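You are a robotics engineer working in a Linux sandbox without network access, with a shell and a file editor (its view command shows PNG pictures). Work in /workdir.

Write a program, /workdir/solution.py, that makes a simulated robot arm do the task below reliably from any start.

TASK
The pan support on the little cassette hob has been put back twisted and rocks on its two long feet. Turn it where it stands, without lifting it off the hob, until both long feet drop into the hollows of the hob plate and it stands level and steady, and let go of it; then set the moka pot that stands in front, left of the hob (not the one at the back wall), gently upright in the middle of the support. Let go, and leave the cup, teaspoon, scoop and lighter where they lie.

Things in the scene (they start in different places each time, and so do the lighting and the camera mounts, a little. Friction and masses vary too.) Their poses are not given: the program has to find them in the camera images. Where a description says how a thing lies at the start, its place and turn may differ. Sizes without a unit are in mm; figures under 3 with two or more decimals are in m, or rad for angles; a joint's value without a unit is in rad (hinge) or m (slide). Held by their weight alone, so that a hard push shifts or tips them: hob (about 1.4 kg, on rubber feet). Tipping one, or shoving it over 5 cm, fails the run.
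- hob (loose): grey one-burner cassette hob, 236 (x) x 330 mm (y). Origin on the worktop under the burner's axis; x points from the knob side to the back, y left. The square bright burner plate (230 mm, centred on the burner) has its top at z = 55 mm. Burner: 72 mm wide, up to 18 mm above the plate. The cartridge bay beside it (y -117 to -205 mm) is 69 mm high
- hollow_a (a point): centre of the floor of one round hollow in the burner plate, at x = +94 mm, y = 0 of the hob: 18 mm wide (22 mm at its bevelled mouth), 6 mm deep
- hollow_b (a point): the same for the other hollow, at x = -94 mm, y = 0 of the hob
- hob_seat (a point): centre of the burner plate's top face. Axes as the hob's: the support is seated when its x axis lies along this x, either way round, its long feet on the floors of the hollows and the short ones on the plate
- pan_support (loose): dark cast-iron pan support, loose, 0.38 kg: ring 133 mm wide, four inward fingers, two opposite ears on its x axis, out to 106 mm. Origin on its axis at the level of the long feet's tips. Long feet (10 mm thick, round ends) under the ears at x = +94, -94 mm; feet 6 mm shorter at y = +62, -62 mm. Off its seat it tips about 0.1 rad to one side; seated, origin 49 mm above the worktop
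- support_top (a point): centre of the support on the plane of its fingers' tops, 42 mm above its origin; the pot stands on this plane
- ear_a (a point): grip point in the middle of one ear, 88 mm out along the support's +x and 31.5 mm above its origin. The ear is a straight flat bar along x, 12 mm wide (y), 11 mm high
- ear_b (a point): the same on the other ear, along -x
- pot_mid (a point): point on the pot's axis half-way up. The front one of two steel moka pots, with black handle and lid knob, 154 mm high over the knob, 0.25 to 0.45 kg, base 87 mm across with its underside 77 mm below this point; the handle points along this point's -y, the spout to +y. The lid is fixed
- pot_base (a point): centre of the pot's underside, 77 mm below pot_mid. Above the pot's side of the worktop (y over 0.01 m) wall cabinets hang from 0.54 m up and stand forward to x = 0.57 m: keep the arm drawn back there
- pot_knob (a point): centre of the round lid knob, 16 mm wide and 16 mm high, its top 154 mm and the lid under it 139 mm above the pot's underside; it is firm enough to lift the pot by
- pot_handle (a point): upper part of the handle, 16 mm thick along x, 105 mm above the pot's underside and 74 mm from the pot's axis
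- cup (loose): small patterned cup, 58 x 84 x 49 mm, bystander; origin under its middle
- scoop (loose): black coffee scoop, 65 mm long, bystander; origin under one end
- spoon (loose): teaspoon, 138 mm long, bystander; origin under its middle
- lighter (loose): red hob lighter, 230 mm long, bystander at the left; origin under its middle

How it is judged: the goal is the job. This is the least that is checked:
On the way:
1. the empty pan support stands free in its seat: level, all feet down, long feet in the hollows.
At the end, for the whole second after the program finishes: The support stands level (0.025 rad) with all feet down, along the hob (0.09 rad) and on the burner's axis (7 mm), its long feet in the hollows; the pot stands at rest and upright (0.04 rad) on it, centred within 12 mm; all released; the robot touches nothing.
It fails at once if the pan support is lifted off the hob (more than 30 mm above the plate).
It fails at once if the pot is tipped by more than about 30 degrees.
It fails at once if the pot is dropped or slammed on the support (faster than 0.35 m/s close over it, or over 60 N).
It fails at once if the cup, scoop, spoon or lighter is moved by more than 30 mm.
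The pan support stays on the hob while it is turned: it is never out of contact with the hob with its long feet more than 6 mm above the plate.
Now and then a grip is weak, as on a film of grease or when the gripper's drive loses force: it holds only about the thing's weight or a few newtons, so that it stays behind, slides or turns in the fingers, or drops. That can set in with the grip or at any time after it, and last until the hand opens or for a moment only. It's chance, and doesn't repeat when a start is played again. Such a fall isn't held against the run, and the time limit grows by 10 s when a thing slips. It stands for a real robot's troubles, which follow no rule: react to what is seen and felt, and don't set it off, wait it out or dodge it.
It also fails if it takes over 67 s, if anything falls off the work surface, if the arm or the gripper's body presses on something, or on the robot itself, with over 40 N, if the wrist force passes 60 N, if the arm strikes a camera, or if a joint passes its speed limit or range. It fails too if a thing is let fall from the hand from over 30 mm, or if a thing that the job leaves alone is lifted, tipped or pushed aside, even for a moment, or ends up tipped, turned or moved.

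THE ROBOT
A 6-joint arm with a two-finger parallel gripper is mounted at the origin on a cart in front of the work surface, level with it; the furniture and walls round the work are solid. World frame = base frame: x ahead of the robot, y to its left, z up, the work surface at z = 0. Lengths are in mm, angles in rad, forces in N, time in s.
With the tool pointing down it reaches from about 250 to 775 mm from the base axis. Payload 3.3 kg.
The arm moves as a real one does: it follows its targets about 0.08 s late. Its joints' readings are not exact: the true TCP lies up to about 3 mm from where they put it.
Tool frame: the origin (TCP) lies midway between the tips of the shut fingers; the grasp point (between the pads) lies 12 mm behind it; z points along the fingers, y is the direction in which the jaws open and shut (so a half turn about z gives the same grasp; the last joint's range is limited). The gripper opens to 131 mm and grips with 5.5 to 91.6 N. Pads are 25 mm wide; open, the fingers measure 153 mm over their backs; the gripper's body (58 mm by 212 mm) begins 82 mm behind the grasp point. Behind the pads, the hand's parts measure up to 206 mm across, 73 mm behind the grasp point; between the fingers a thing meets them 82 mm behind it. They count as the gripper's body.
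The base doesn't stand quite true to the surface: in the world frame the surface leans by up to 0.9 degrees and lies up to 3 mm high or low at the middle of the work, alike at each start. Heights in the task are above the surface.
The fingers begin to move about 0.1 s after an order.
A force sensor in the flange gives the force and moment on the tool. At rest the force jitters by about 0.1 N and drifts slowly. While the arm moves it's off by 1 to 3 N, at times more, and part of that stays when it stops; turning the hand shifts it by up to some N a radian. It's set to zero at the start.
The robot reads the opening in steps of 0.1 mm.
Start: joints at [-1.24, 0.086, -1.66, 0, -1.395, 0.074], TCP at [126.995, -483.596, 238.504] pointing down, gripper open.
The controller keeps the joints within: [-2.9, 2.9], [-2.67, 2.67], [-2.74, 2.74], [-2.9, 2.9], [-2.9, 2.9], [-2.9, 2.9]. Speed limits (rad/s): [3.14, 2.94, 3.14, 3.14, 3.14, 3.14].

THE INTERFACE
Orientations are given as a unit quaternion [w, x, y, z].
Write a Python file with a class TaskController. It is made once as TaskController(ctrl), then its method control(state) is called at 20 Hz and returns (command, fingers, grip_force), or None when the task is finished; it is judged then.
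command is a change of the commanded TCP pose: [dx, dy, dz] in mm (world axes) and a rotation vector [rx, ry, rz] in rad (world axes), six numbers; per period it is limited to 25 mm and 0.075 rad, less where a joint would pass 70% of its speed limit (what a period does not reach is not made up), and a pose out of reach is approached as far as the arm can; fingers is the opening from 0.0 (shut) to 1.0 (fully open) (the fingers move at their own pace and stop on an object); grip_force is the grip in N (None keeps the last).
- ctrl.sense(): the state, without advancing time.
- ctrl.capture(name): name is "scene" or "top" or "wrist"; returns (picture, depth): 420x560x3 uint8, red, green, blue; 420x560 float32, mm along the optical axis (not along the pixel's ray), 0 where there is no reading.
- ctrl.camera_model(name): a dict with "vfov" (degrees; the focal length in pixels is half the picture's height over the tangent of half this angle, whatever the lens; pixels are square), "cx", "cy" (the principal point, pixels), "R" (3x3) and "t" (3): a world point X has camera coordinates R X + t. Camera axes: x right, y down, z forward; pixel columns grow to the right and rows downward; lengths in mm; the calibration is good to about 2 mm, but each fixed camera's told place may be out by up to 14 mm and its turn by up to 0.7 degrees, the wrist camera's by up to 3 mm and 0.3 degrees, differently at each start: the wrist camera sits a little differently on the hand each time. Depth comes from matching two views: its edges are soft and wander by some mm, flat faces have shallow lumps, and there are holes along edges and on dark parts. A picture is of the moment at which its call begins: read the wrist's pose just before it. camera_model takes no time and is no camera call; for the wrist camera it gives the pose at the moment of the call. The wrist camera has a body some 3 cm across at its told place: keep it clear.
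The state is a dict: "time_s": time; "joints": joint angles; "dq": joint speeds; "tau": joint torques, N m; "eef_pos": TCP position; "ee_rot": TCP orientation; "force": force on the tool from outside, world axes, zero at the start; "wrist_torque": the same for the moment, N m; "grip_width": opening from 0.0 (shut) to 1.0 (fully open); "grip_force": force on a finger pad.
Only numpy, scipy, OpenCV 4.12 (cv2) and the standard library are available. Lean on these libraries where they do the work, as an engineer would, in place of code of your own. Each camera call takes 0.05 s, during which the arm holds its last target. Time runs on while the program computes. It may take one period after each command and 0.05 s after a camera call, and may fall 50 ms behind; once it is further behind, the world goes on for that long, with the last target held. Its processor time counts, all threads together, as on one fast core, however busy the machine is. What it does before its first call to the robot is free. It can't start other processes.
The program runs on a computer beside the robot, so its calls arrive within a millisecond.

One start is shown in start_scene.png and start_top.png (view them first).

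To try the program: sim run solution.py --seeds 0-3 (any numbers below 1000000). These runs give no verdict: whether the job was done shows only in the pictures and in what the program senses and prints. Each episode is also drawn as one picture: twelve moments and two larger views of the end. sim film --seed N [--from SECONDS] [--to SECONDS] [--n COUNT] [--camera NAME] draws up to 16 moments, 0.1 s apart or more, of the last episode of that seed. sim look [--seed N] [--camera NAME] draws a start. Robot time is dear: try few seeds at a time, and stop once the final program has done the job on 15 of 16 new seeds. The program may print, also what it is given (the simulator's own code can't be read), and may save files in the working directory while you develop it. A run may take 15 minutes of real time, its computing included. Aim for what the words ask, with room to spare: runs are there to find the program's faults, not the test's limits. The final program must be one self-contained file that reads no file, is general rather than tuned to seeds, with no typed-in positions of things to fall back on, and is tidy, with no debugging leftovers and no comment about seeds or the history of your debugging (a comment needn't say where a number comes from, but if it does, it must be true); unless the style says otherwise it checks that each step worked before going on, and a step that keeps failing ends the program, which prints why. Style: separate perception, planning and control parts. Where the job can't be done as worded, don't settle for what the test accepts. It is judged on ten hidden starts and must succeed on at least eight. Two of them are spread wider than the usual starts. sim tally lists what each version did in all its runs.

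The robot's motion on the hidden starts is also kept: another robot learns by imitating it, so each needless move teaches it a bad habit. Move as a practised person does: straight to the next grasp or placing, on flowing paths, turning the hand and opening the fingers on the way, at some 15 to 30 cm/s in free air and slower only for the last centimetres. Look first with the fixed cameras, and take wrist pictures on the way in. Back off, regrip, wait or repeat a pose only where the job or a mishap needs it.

View /workdir/start_scene.png

View /workdir/start_top.png

```bash
cd /workdir; ls -la; sim --help; sim run --help; sim look --help; sim film --help; nproc; python3 -c "import matplotlib; print(matplotlib.__version__)"
```

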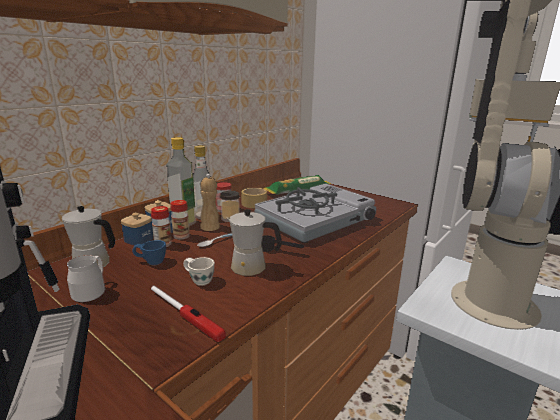

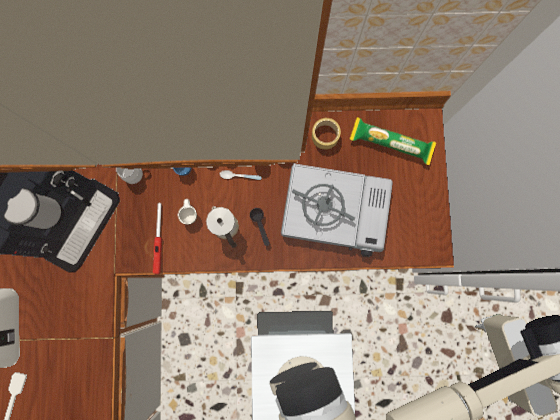

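```text
total 812
drwxr-xr-x  3 agent agent   4096 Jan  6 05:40 .
drwxr-xr-x 23 root  root    4096 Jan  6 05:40 ..
drwxr-xr-x  2 agent agent   4096 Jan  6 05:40 pics
-rw-r--r--  1 agent agent 411461 Jan  1  1970 start_scene.png
-rw-r--r--  1 agent agent 403842 Jan  1  1970 start_top.png
usage: sim [-h] {run,look,film,tally} ...

positional arguments:
  {run,look,film,tally}

options:
  -h, --help            show this help message and exit
usage: sim run [-h] [--seeds SEEDS] [--film] program

positional arguments:
  program

options:
  -h, --help     show this help message and exit
  --seeds SEEDS
  --film
usage: sim look [-h] [--seed SEED] [--camera CAMERA]

options:
  -h, --help       show this help message and exit
  --seed SEED
  --camera CAMERA
usage: sim film [-h] [--seed SEED] [--from START] [--to STOP] [--n N]
                [--camera CAMERA]

options:
  -h, --help       show this help message and exit
  --seed SEED
  --from START
  --to STOP
  --n N
  --camera CAMERA
4
Traceback (most recent call last):
  File "<string>", line 1, in <module>
    import matplotlib; print(matplotlib.__version__)
    ^^^^^^^^^^^^^^^^^
ModuleNotFoundError: No module named 'matplotlib'
```

```bash
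cd /workdir; mkdir -p data; cat > grab.py <<'E'
import numpy as np, pickle, glob
class TaskController:
    def __init__(s, ctrl):
        s.c=ctrl
    def control(s, st):
        d={'st':st}
        for n in ('top','scene','wrist'):
            m=s.c.camera_model(n); d[n]=(m,)+tuple(s.c.capture(n))
        d['top2']=(s.c.camera_model('top'),)+tuple(s.c.capture('top'))
        k=len(glob.glob('data/g*.pkl'))
        if k==0:
            print(st)
            for n in ('top','scene','wrist'): print(n,d[n][0])
        pickle.dump(d,open('data/g%d.pkl'%k,'wb'))
        return None
E
time sim run grab.py --seeds 0-7; ls data pics; sim look --seed 0 --camera wrist
```

```text
seed 0: ran (1.5 s)
  peaks (forces smoothed over 0.04 s; joint_speed as a share of its limit): {'wrist_N': 0.01, 'joint_speed': 0.0}
seed 1: ran (1.5 s)
  peaks (forces smoothed over 0.04 s; joint_speed as a share of its limit): {'wrist_N': 0.01, 'joint_speed': 0.0}
seed 2: ran (1.5 s)
  peaks (forces smoothed over 0.04 s; joint_speed as a share of its limit): {'wrist_N': 0.01, 'joint_speed': 0.0}
seed 3: ran (1.5 s)
  peaks (forces smoothed over 0.04 s; joint_speed as a share of its limit): {'wrist_N': 0.01, 'joint_speed': 0.0}
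  printed:
    {'time_s': 0.0, 'joints': array([-1.23999497e+00,  8.65074049e-02, -1.66079367e+00,  1.13186319e-04,
           -1.39517100e+00,  7.39994719e-02]), 'dq': array([-0.00103613,  0.00151611, -0.00036174,  0.00150701,  0.00083405,
           -0.00108652]), 'tau': array([ 1.34896498e-01, -2.90448568e+01,  1.90299396e+01, -9.58815620e-01,
           -3.22076059e-02, -9.79169830e-04]), 'eef_pos': array([ 126.96280394, -483.37396087,  238.06609855]), 'ee_rot': array([-2.88586061e-04,  7.91823589e-01, -6.10749710e-01, -3.36400125e-04]), 'force': array([0., 0., 0.]), 'wrist_torque': array([-0.00805225,  0.0012612 ,  0.00613843]), 'grip_force': 0.0, 'grip_width': 0.9998932764140877}
    top {'vfov': 49.50012137130852, 'cx': 277.31861943328977, 'cy': 215.15841099715533, 'R': array([[-0.01212232, -0.99984562,  0.01271912],
           [-0.99305782,  0.01054971, -0.11715322],
           [ 0.11700095, -0.01405099, -0.9930324 ]]), 't': array([  62.22016053,  533.35860746, 1437.2488644 ])}
    scene {'vfov': 58.67568779830029, 'cx': 281.78054553705095, 'cy': 206.37995651884245, 'R': array([[-0.77949094, -0.62572458,  0.02937041],
           [-0.24020815,  0.255277  , -0.93655416],
           [ 0.57852737, -0.7370905 , -0.34929025]]), 't': array([458.73293271, 220.14488984, 800.16114749])}
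    wrist {'vfov': 66.24370622343946, 'cx': 281.8115509676282, 'cy': 203.93616662699924, 'R': array([[-9.67065626e-01, -2.54526854e-01, -3.95586527e-04],
           [-2.48079374e-01,  9.42218771e-01,  2.25123105e-01],
           [-5.69271467e-02,  2.17806953e-01, -9.74330247e-01]]), 't': array([-22.56170897, 458.04333617, 538.91836938])}
seed 4: ran (1.5 s)
  peaks (forces smoothed over 0.04 s; joint_speed as a share of its limit): {'wrist_N': 0.01, 'joint_speed': 0.0}
seed 5: ran (1.5 s)
  peaks (forces smoothed over 0.04 s; joint_speed as a share of its limit): {'wrist_N': 0.01, 'joint_speed': 0.0}
seed 6: ran (1.5 s)
  peaks (forces smoothed over 0.04 s; joint_speed as a share of its limit): {'wrist_N': 0.01, 'joint_speed': 0.0}
seed 7: ran (1.5 s)
  peaks (forces smoothed over 0.04 s; joint_speed as a share of its limit): {'wrist_N': 0.01, 'joint_speed': 0.0}
8 run
data:
g0.pkl
g1.pkl
g2.pkl
g3.pkl
g4.pkl
g5.pkl
g6.pkl
g7.pkl

pics:
picture: /workdir/pics/look_1.png

real	0m17.521s
user	0m0.029s
sys	0m0.008s
```

```bash
cd /workdir; cat > v.py <<'E'
import pickle,cv2,numpy as np
from scipy.spatial.transform import Rotation as Ro
D=[pickle.load(open(f'data/g{k}.pkl','rb')) for k in range(8)]
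def grid(L,n): return np.vstack([np.hstack(L[i:i+n]) for i in range(0,len(L),n)])
cv2.imwrite('pics/a.png',grid([cv2.resize(d['top'][1][130:290,130:430,::-1],None,fx=3,fy=3,interpolation=cv2.INTER_CUBIC) for d in D],2))
def cloud(m,z):
    f=210/np.tan(np.radians(m['vfov'])/2); v,u=np.mgrid[:420,:560]
    return (np.dstack([(u-m['cx'])/f*z,(v-m['cy'])/f*z,z])-m['t'])@m['R']
L=[]
for d in D[:4]:
  for n,(a,b) in (('top',(130,130)),('scene',(160,130))):
    P=cloud(d[n][0],d[n][2]); c=cv2.applyColorMap(np.clip((P[...,2]+20)*1.4,0,255).astype('u1'),cv2.COLORMAP_TURBO); c[d[n][2]==0]=0
    L.append(cv2.resize(c[a:a+160,b:b+300],None,fx=3,fy=3,interpolation=0))
cv2.imwrite('pics/b.png',grid(L,2))
for d in D:
    st=d['st'];R=Ro.from_quat(np.roll(st['ee_rot'],-1)).as_matrix();m=d['wrist'][0]
    print([(-d[n][0]['R'].T@d[n][0]['t']).round() for n in('top','scene')],(R.T@(-m['R'].T@m['t']-st['eef_pos'])).round(1))
print(R.round(3),(m['R']@R).round(3))
E
python3 v.py
```

View /workdir/pics/a.png

View /workdir/pics/b.png

View /workdir/pics/look_1.png

```text
[array([ 362.,   77., 1489.]), array([-52., 821., 472.])] [  67.7   22.4 -184. ]
[array([ 348.,   77., 1496.]), array([-65., 807., 468.])] [  67.7   22.4 -183.9]
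[array([ 365.,   95., 1468.]), array([-57., 801., 467.])] [  67.7   22.4 -183.9]
[array([ 355.,   88., 1458.]), array([-38., 822., 462.])] [  67.7   22.4 -184. ]
[array([ 335.,   84., 1483.]), array([-47., 834., 464.])] [  67.7   22.4 -183.9]
[array([ 358.,   85., 1451.]), array([-47., 829., 490.])] [  67.7   22.4 -184. ]
[array([ 340.,   67., 1490.]), array([-38., 836., 491.])] [  67.7   22.4 -183.9]
[array([ 354.,   92., 1456.]), array([-73., 814., 459.])] [  67.7   22.4 -184. ]
[[ 0.254 -0.967 -0.   ]
 [-0.967 -0.254  0.001]
 [-0.001 -0.    -1.   ]] [[ 0.001  1.     0.   ]
 [-0.975  0.001 -0.224]
 [-0.224 -0.     0.975]]
```

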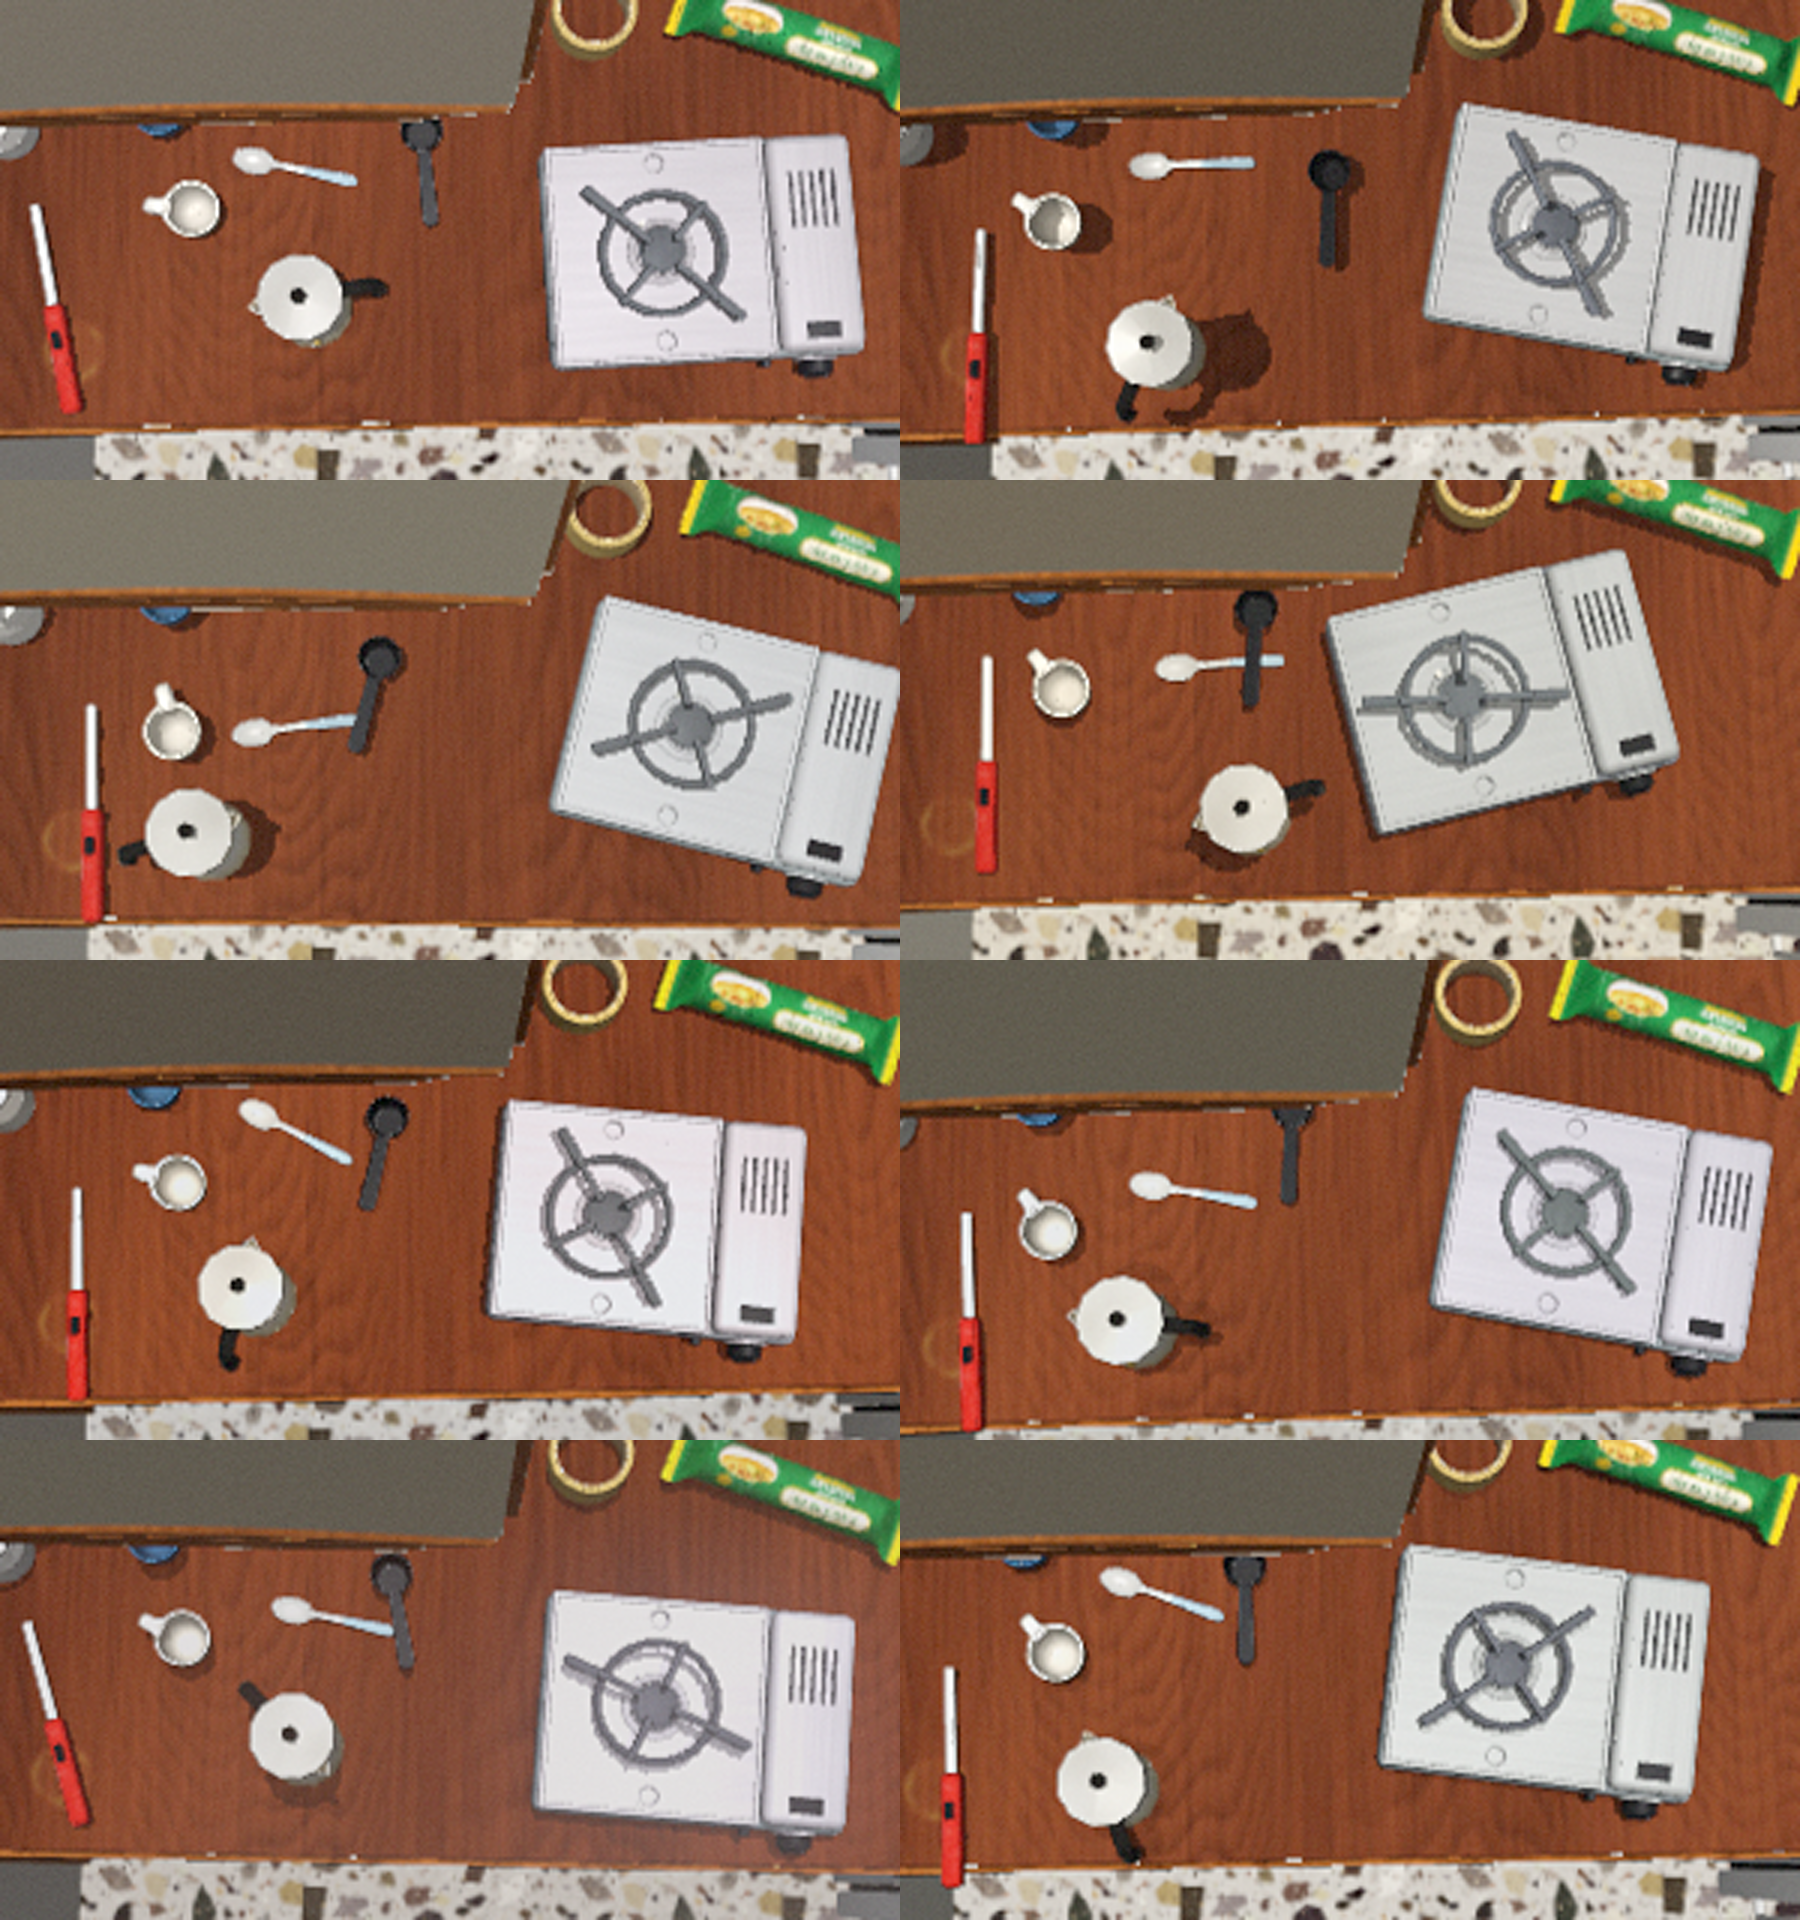

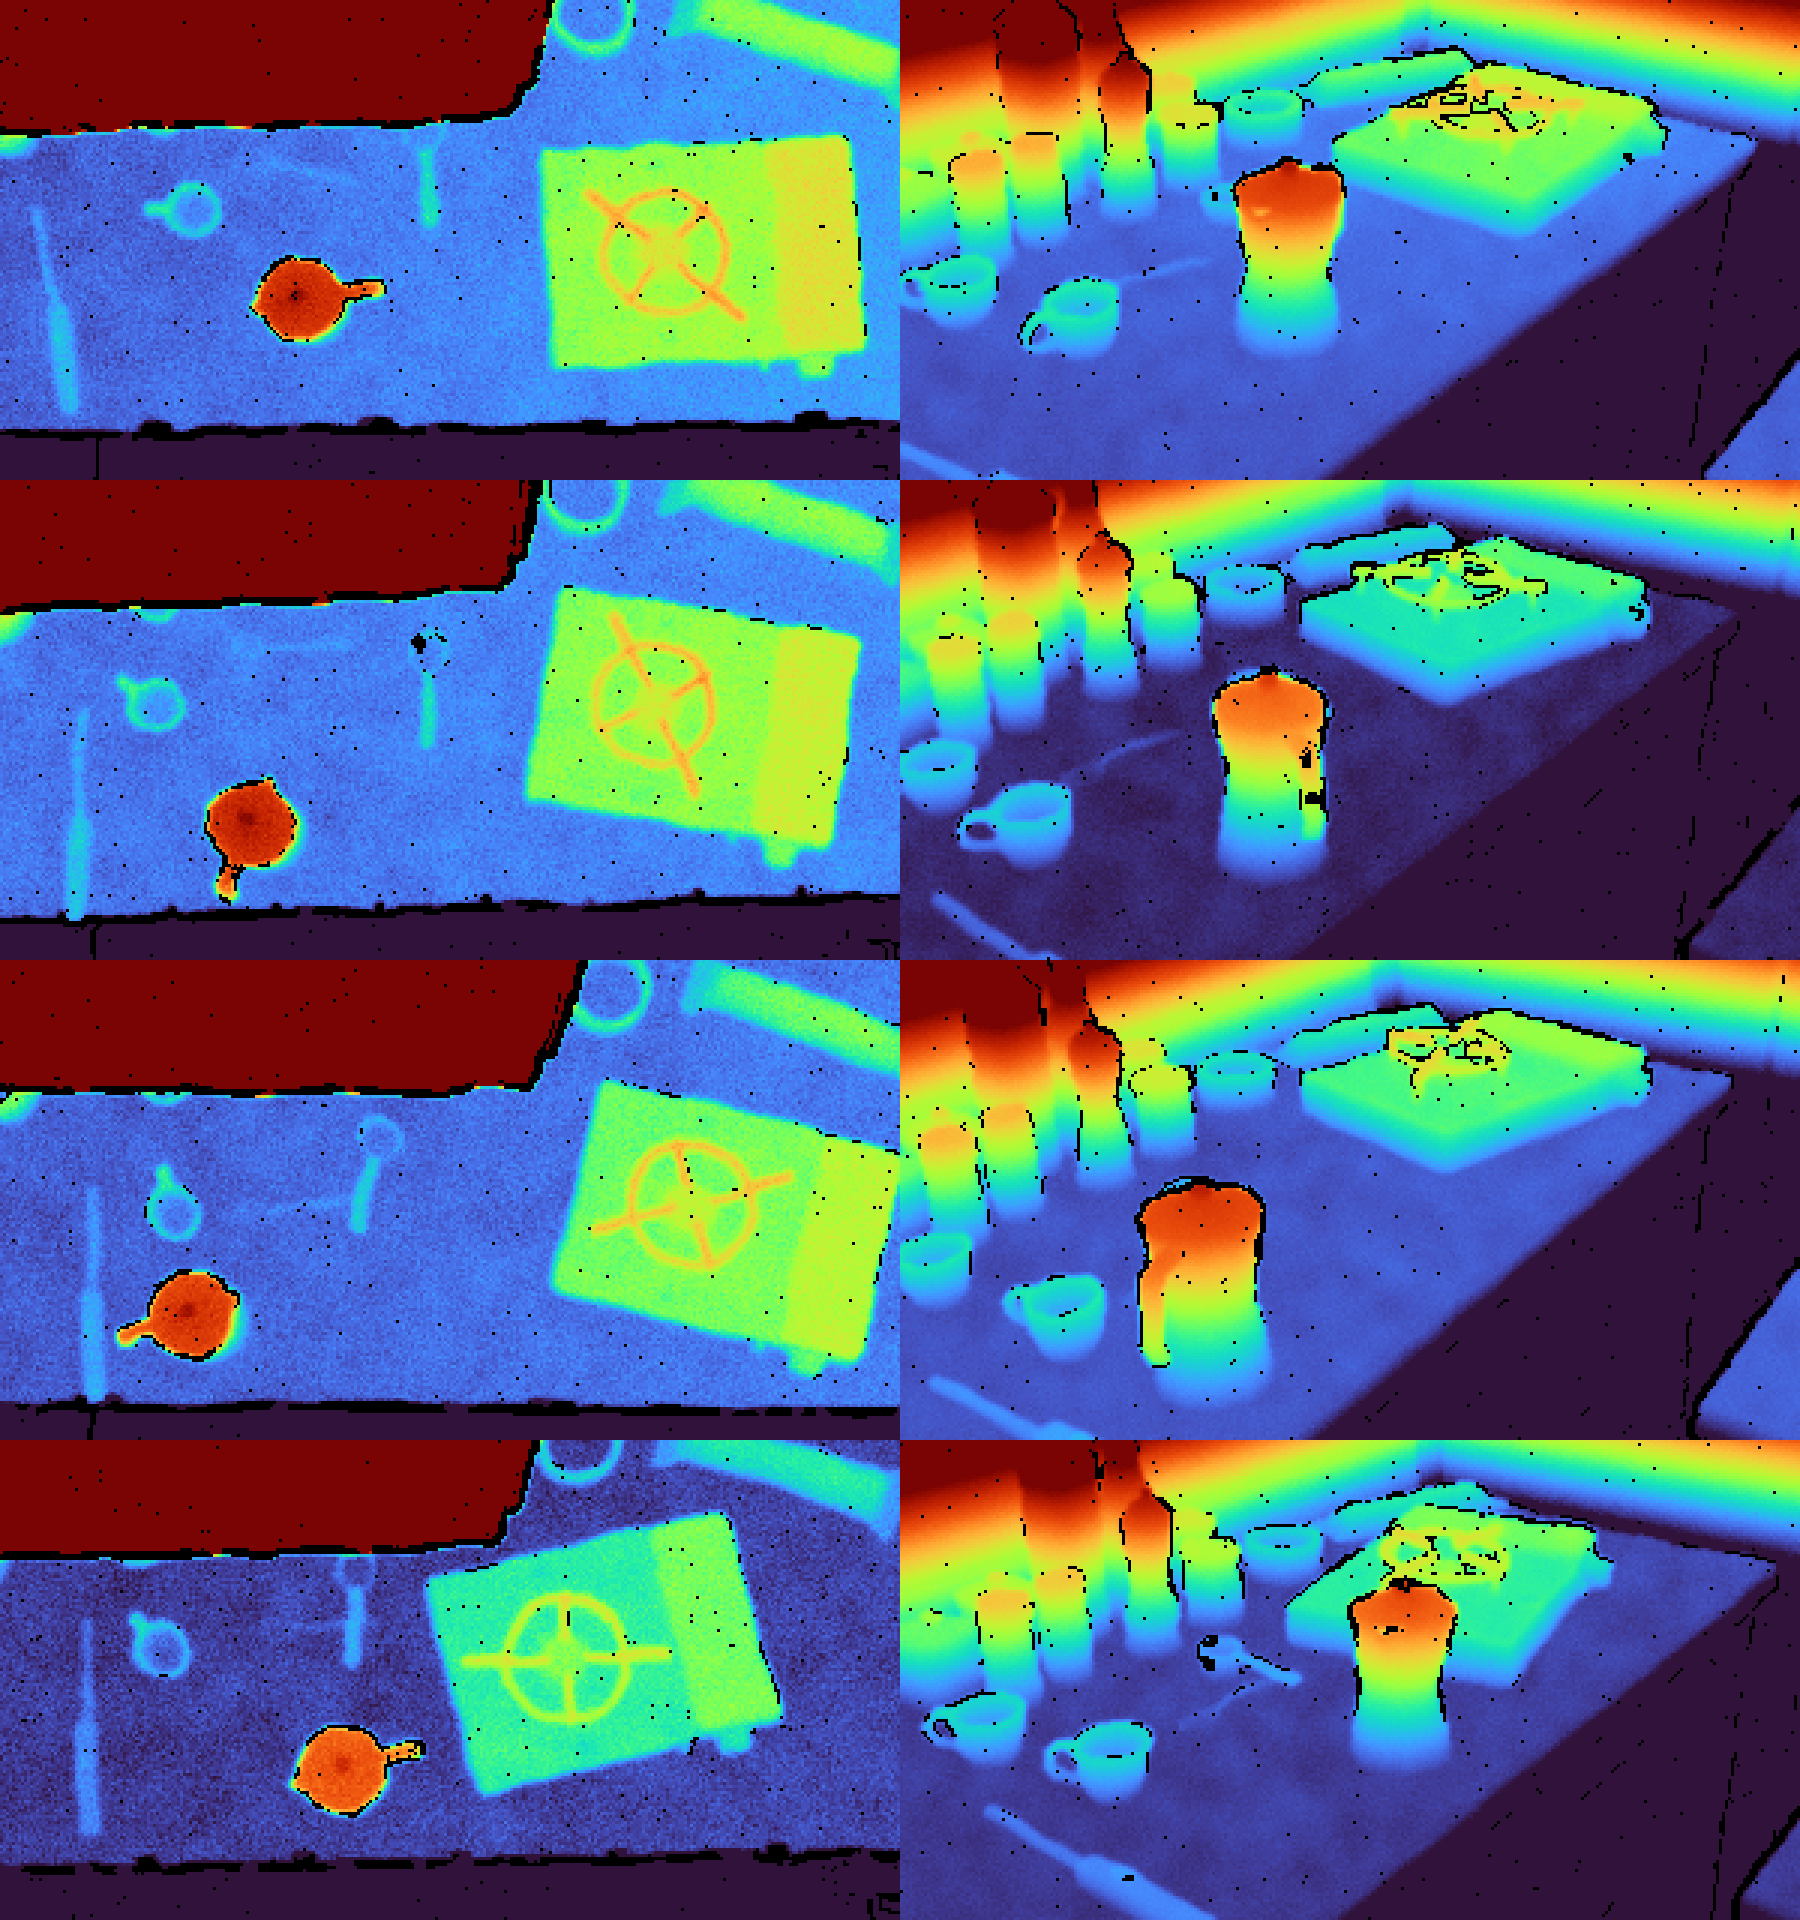

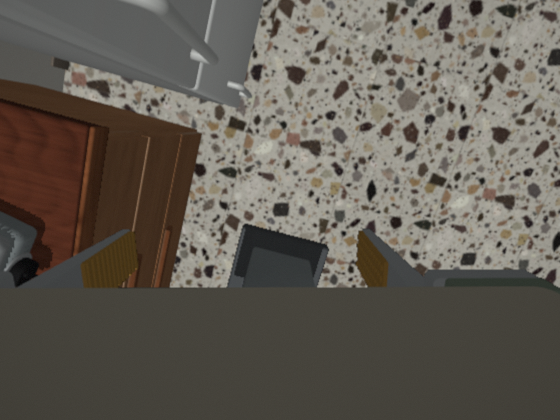

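```bash
cd /workdir; cat > coarse.py <<'E'
import numpy as np, cv2
from scipy import ndimage
from scipy.spatial.transform import Rotation
def cloud(m,z):
    f=210/np.tan(np.radians(m['vfov'])/2); v,u=np.mgrid[:420,:560]
    return (np.dstack([(u-m['cx'])/f*z,(v-m['cy'])/f*z,z])-m['t'])@m['R']
def coarse(m,rgb,z):
    P=cloud(m,z); ok=(z>0)&(P[...,0]>250)&(np.hypot(P[...,0],P[...,1])<850)
    Q=P[ok&(abs(P[...,2])<35)][::5]; c=np.array([0,0,np.median(Q[:,2])])
    A=np.c_[Q[:,:2],np.ones(len(Q))]
    for tol in (15,8,5,4):
        k=abs(A@c-Q[:,2])<tol; c=np.linalg.lstsq(A[k],Q[k,2],rcond=None)[0]
    h=P[...,2]-P[...,:2]@c[:2]-c[2]
    lab,n=ndimage.label(ndimage.binary_opening(ok&(h>42)&(h<110)|(z==0),np.ones((5,5))))
    k=np.argmax(np.bincount(lab[ok])[1:])+1
    M=(lab==k)&ok
    M=M&cv2.morphologyEx((lab==k).astype('u1'),cv2.MORPH_OPEN,cv2.getStructuringElement(cv2.MORPH_ELLIPSE,(31,31))).astype(bool)
    (cx,cy),(w,l),a=cv2.minAreaRect(P[M][:,:2].astype('f4'))
    a=np.radians(a)
    if w>l: w,l,a=l,w,a+np.pi/2
    a=(a+np.pi/2)%np.pi-np.pi/2
    hob=np.array([cx,cy])+44*np.array([-np.sin(a),np.cos(a)])
    d=P[...,:2]-hob; r=np.linalg.norm(d,axis=2)
    e=d[ok&(h>74)&(r>76)&(r<108)]; s=np.angle(((e[:,0]+1j*e[:,1])**2).sum())/2
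    lab,n=ndimage.label(ndimage.binary_opening(ndimage.binary_closing(ok&(h>118)&(h<165)),np.ones((9,9))))
    pots=[(P[(lab==k)&ok].mean(0),(lab==k).sum()) for k in range(1,n+1)]
    print(c.round(4),hob.round(),round(w),round(l),round(a,3),round(s,3),[(p.round(),k) for p,k in pots])
    return hob,a,s,max(pots,key=lambda p:p[1])[0]
E
python3 -c "
from coarse import *
import pickle
for k in range(8): coarse(*pickle.load(open(f'data/g{k}.pkl','rb'))['top'])"
cat coarse.py > g2.py; cat >> g2.py <<'E'
import pickle
class TaskController:
    def __init__(s,c):
        s.c=c; s.g=s.run(); s.f=1.; s.log=[]
    def control(s,st):
        s.st=st; return next(s.g,None)
    def snap(s,n='wrist'):
        st=s.c.sense(); m=s.c.camera_model(n); s.log.append((n,st,m)+tuple(s.c.capture(n)))
    def go(s,p,snap=None):
        p=np.array(p,float); d=p-s.p; n=int(max(np.linalg.norm(d[:3])/200,abs(d[3])/.9,.6)*20); p0=s.p.copy()
        for i in range(1,n+1):
            u=i/n; q=p0+d*(3*u*u-2*u**3); e=q-s.p; s.p=q
            if snap and i==int(n*snap): s.snap()
            yield [*e[:3],0,0,e[3]],s.f,20
        for i in range(6): yield [0]*6,s.f,20
    def run(s):
        R=Rotation.from_quat(np.roll(s.st['ee_rot'],-1)).as_matrix(); s.p=np.r_[s.st['eef_pos'],np.arctan2(R[1,0],R[0,0])]
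        s.snap('top'); hob,a,y,pot=coarse(*s.log[0][2:])
        y=a+(y-a+np.pi/2)%np.pi-np.pi/2
        e=hob-88*np.array([np.cos(y),np.sin(y)]); s.f=.35
        yield from s.go([*e,220,y],.8); s.snap()
        yield from s.go([*e,125,y],.5); s.snap(); s.snap('scene')
        e=hob-88*np.array([np.cos(a),np.sin(a)])
        yield from s.go([*e,200,a]); s.snap(); s.f=1
        yield from s.go([*pot[:2],220,0],.7); s.snap(); s.snap('scene')
        yield from s.go([*pot[:2],180,-.9]); s.snap(); s.snap('scene')
        pickle.dump(s.log,open('data/w_%d_%d.pkl'%(hob[0],-hob[1]),'wb'))
E
sim run g2.py --seeds 0-2; ls data pics
```

```text
[-1.70000e-03 -1.99000e-02  1.10258e+01] [ 532. -174.] 231 330 0.029 0.861 [(array([480., 199., 141.]), np.int64(504))]
[ 4.3000e-03 -7.6000e-03  6.8649e+00] [ 566. -160.] 233 329 -0.211 0.384 [(array([448., 259., 142.]), np.int64(551))]
[ 3.0000e-04 -1.0500e-02  4.0096e+00] [ 563. -182.] 234 324 -0.249 -1.307 [(array([448., 322., 135.]), np.int64(546)), (array([ 467., -579.,  154.]), np.int64(81))]
[-1.500e-03 -2.900e-03 -7.364e+00] [550. -58.] 232 331 0.224 1.36 [(array([433., 170., 127.]), np.int64(568))]
[-9.0000e-04 -1.1100e-02 -8.3318e+00] [ 537. -117.] 232 325 -0.117 0.435 [(array([463., 263., 123.]), np.int64(530))]
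[-2.00000e-03 -1.00000e-02 -1.06204e+01] [ 544. -174.] 234 327 -0.222 0.631 [(array([444., 278., 121.]), np.int64(537))]
[ 3.2000e-03 -1.8200e-02  4.4267e+00] [ 521. -171.] 232 330 -0.076 1.131 [(array([472., 201., 137.]), np.int64(487))]
[ 0.0111 -0.0104 -4.7662] [ 558. -132.] 234 328 -0.135 -0.99 [(array([437., 276., 131.]), np.int64(538))]
seed 0: ran (11.35 s)
  peaks (forces smoothed over 0.04 s; joint_speed as a share of its limit): {'wrist_N': 3.1, 'joint_speed': 0.49}
  printed:
    [ 3.0000e-04 -1.0500e-02  4.0096e+00] [ 563. -182.] 234 324 -0.249 -1.307 [(array([448., 322., 135.]), np.int64(546)), (array([ 467., -579.,  154.]), np.int64(81))]
seed 1: ran (10.45 s)
  peaks (forces smoothed over 0.04 s; joint_speed as a share of its limit): {'wrist_N': 3.33, 'joint_speed': 0.47}
  printed:
    [-1.500e-03 -2.900e-03 -7.364e+00] [550. -58.] 232 331 0.224 1.36 [(array([433., 170., 127.]), np.int64(568))]
seed 2: ran (9.95 s)
  peaks (forces smoothed over 0.04 s; joint_speed as a share of its limit): {'wrist_N': 3.13, 'joint_speed': 0.49}
  printed:
    [ 4.3000e-03 -7.6000e-03  6.8649e+00] [ 566. -160.] 233 329 -0.211 0.384 [(array([448., 259., 142.]), np.int64(551))]
seed 0 drawn, picture: /workdir/pics/film_11_0.png
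seed 1 drawn, picture: /workdir/pics/film_11_1.png
seed 2 drawn, picture: /workdir/pics/film_11_2.png
3 run
data:
g0.pkl
g1.pkl
g2.pkl
g3.pkl
g4.pkl
g5.pkl
g6.pkl
g7.pkl
w_549_57.pkl
w_562_182.pkl
w_565_160.pkl

pics:
a.png
b.png
film_11_0.png
film_11_1.png
film_11_2.png
look_1.png
```

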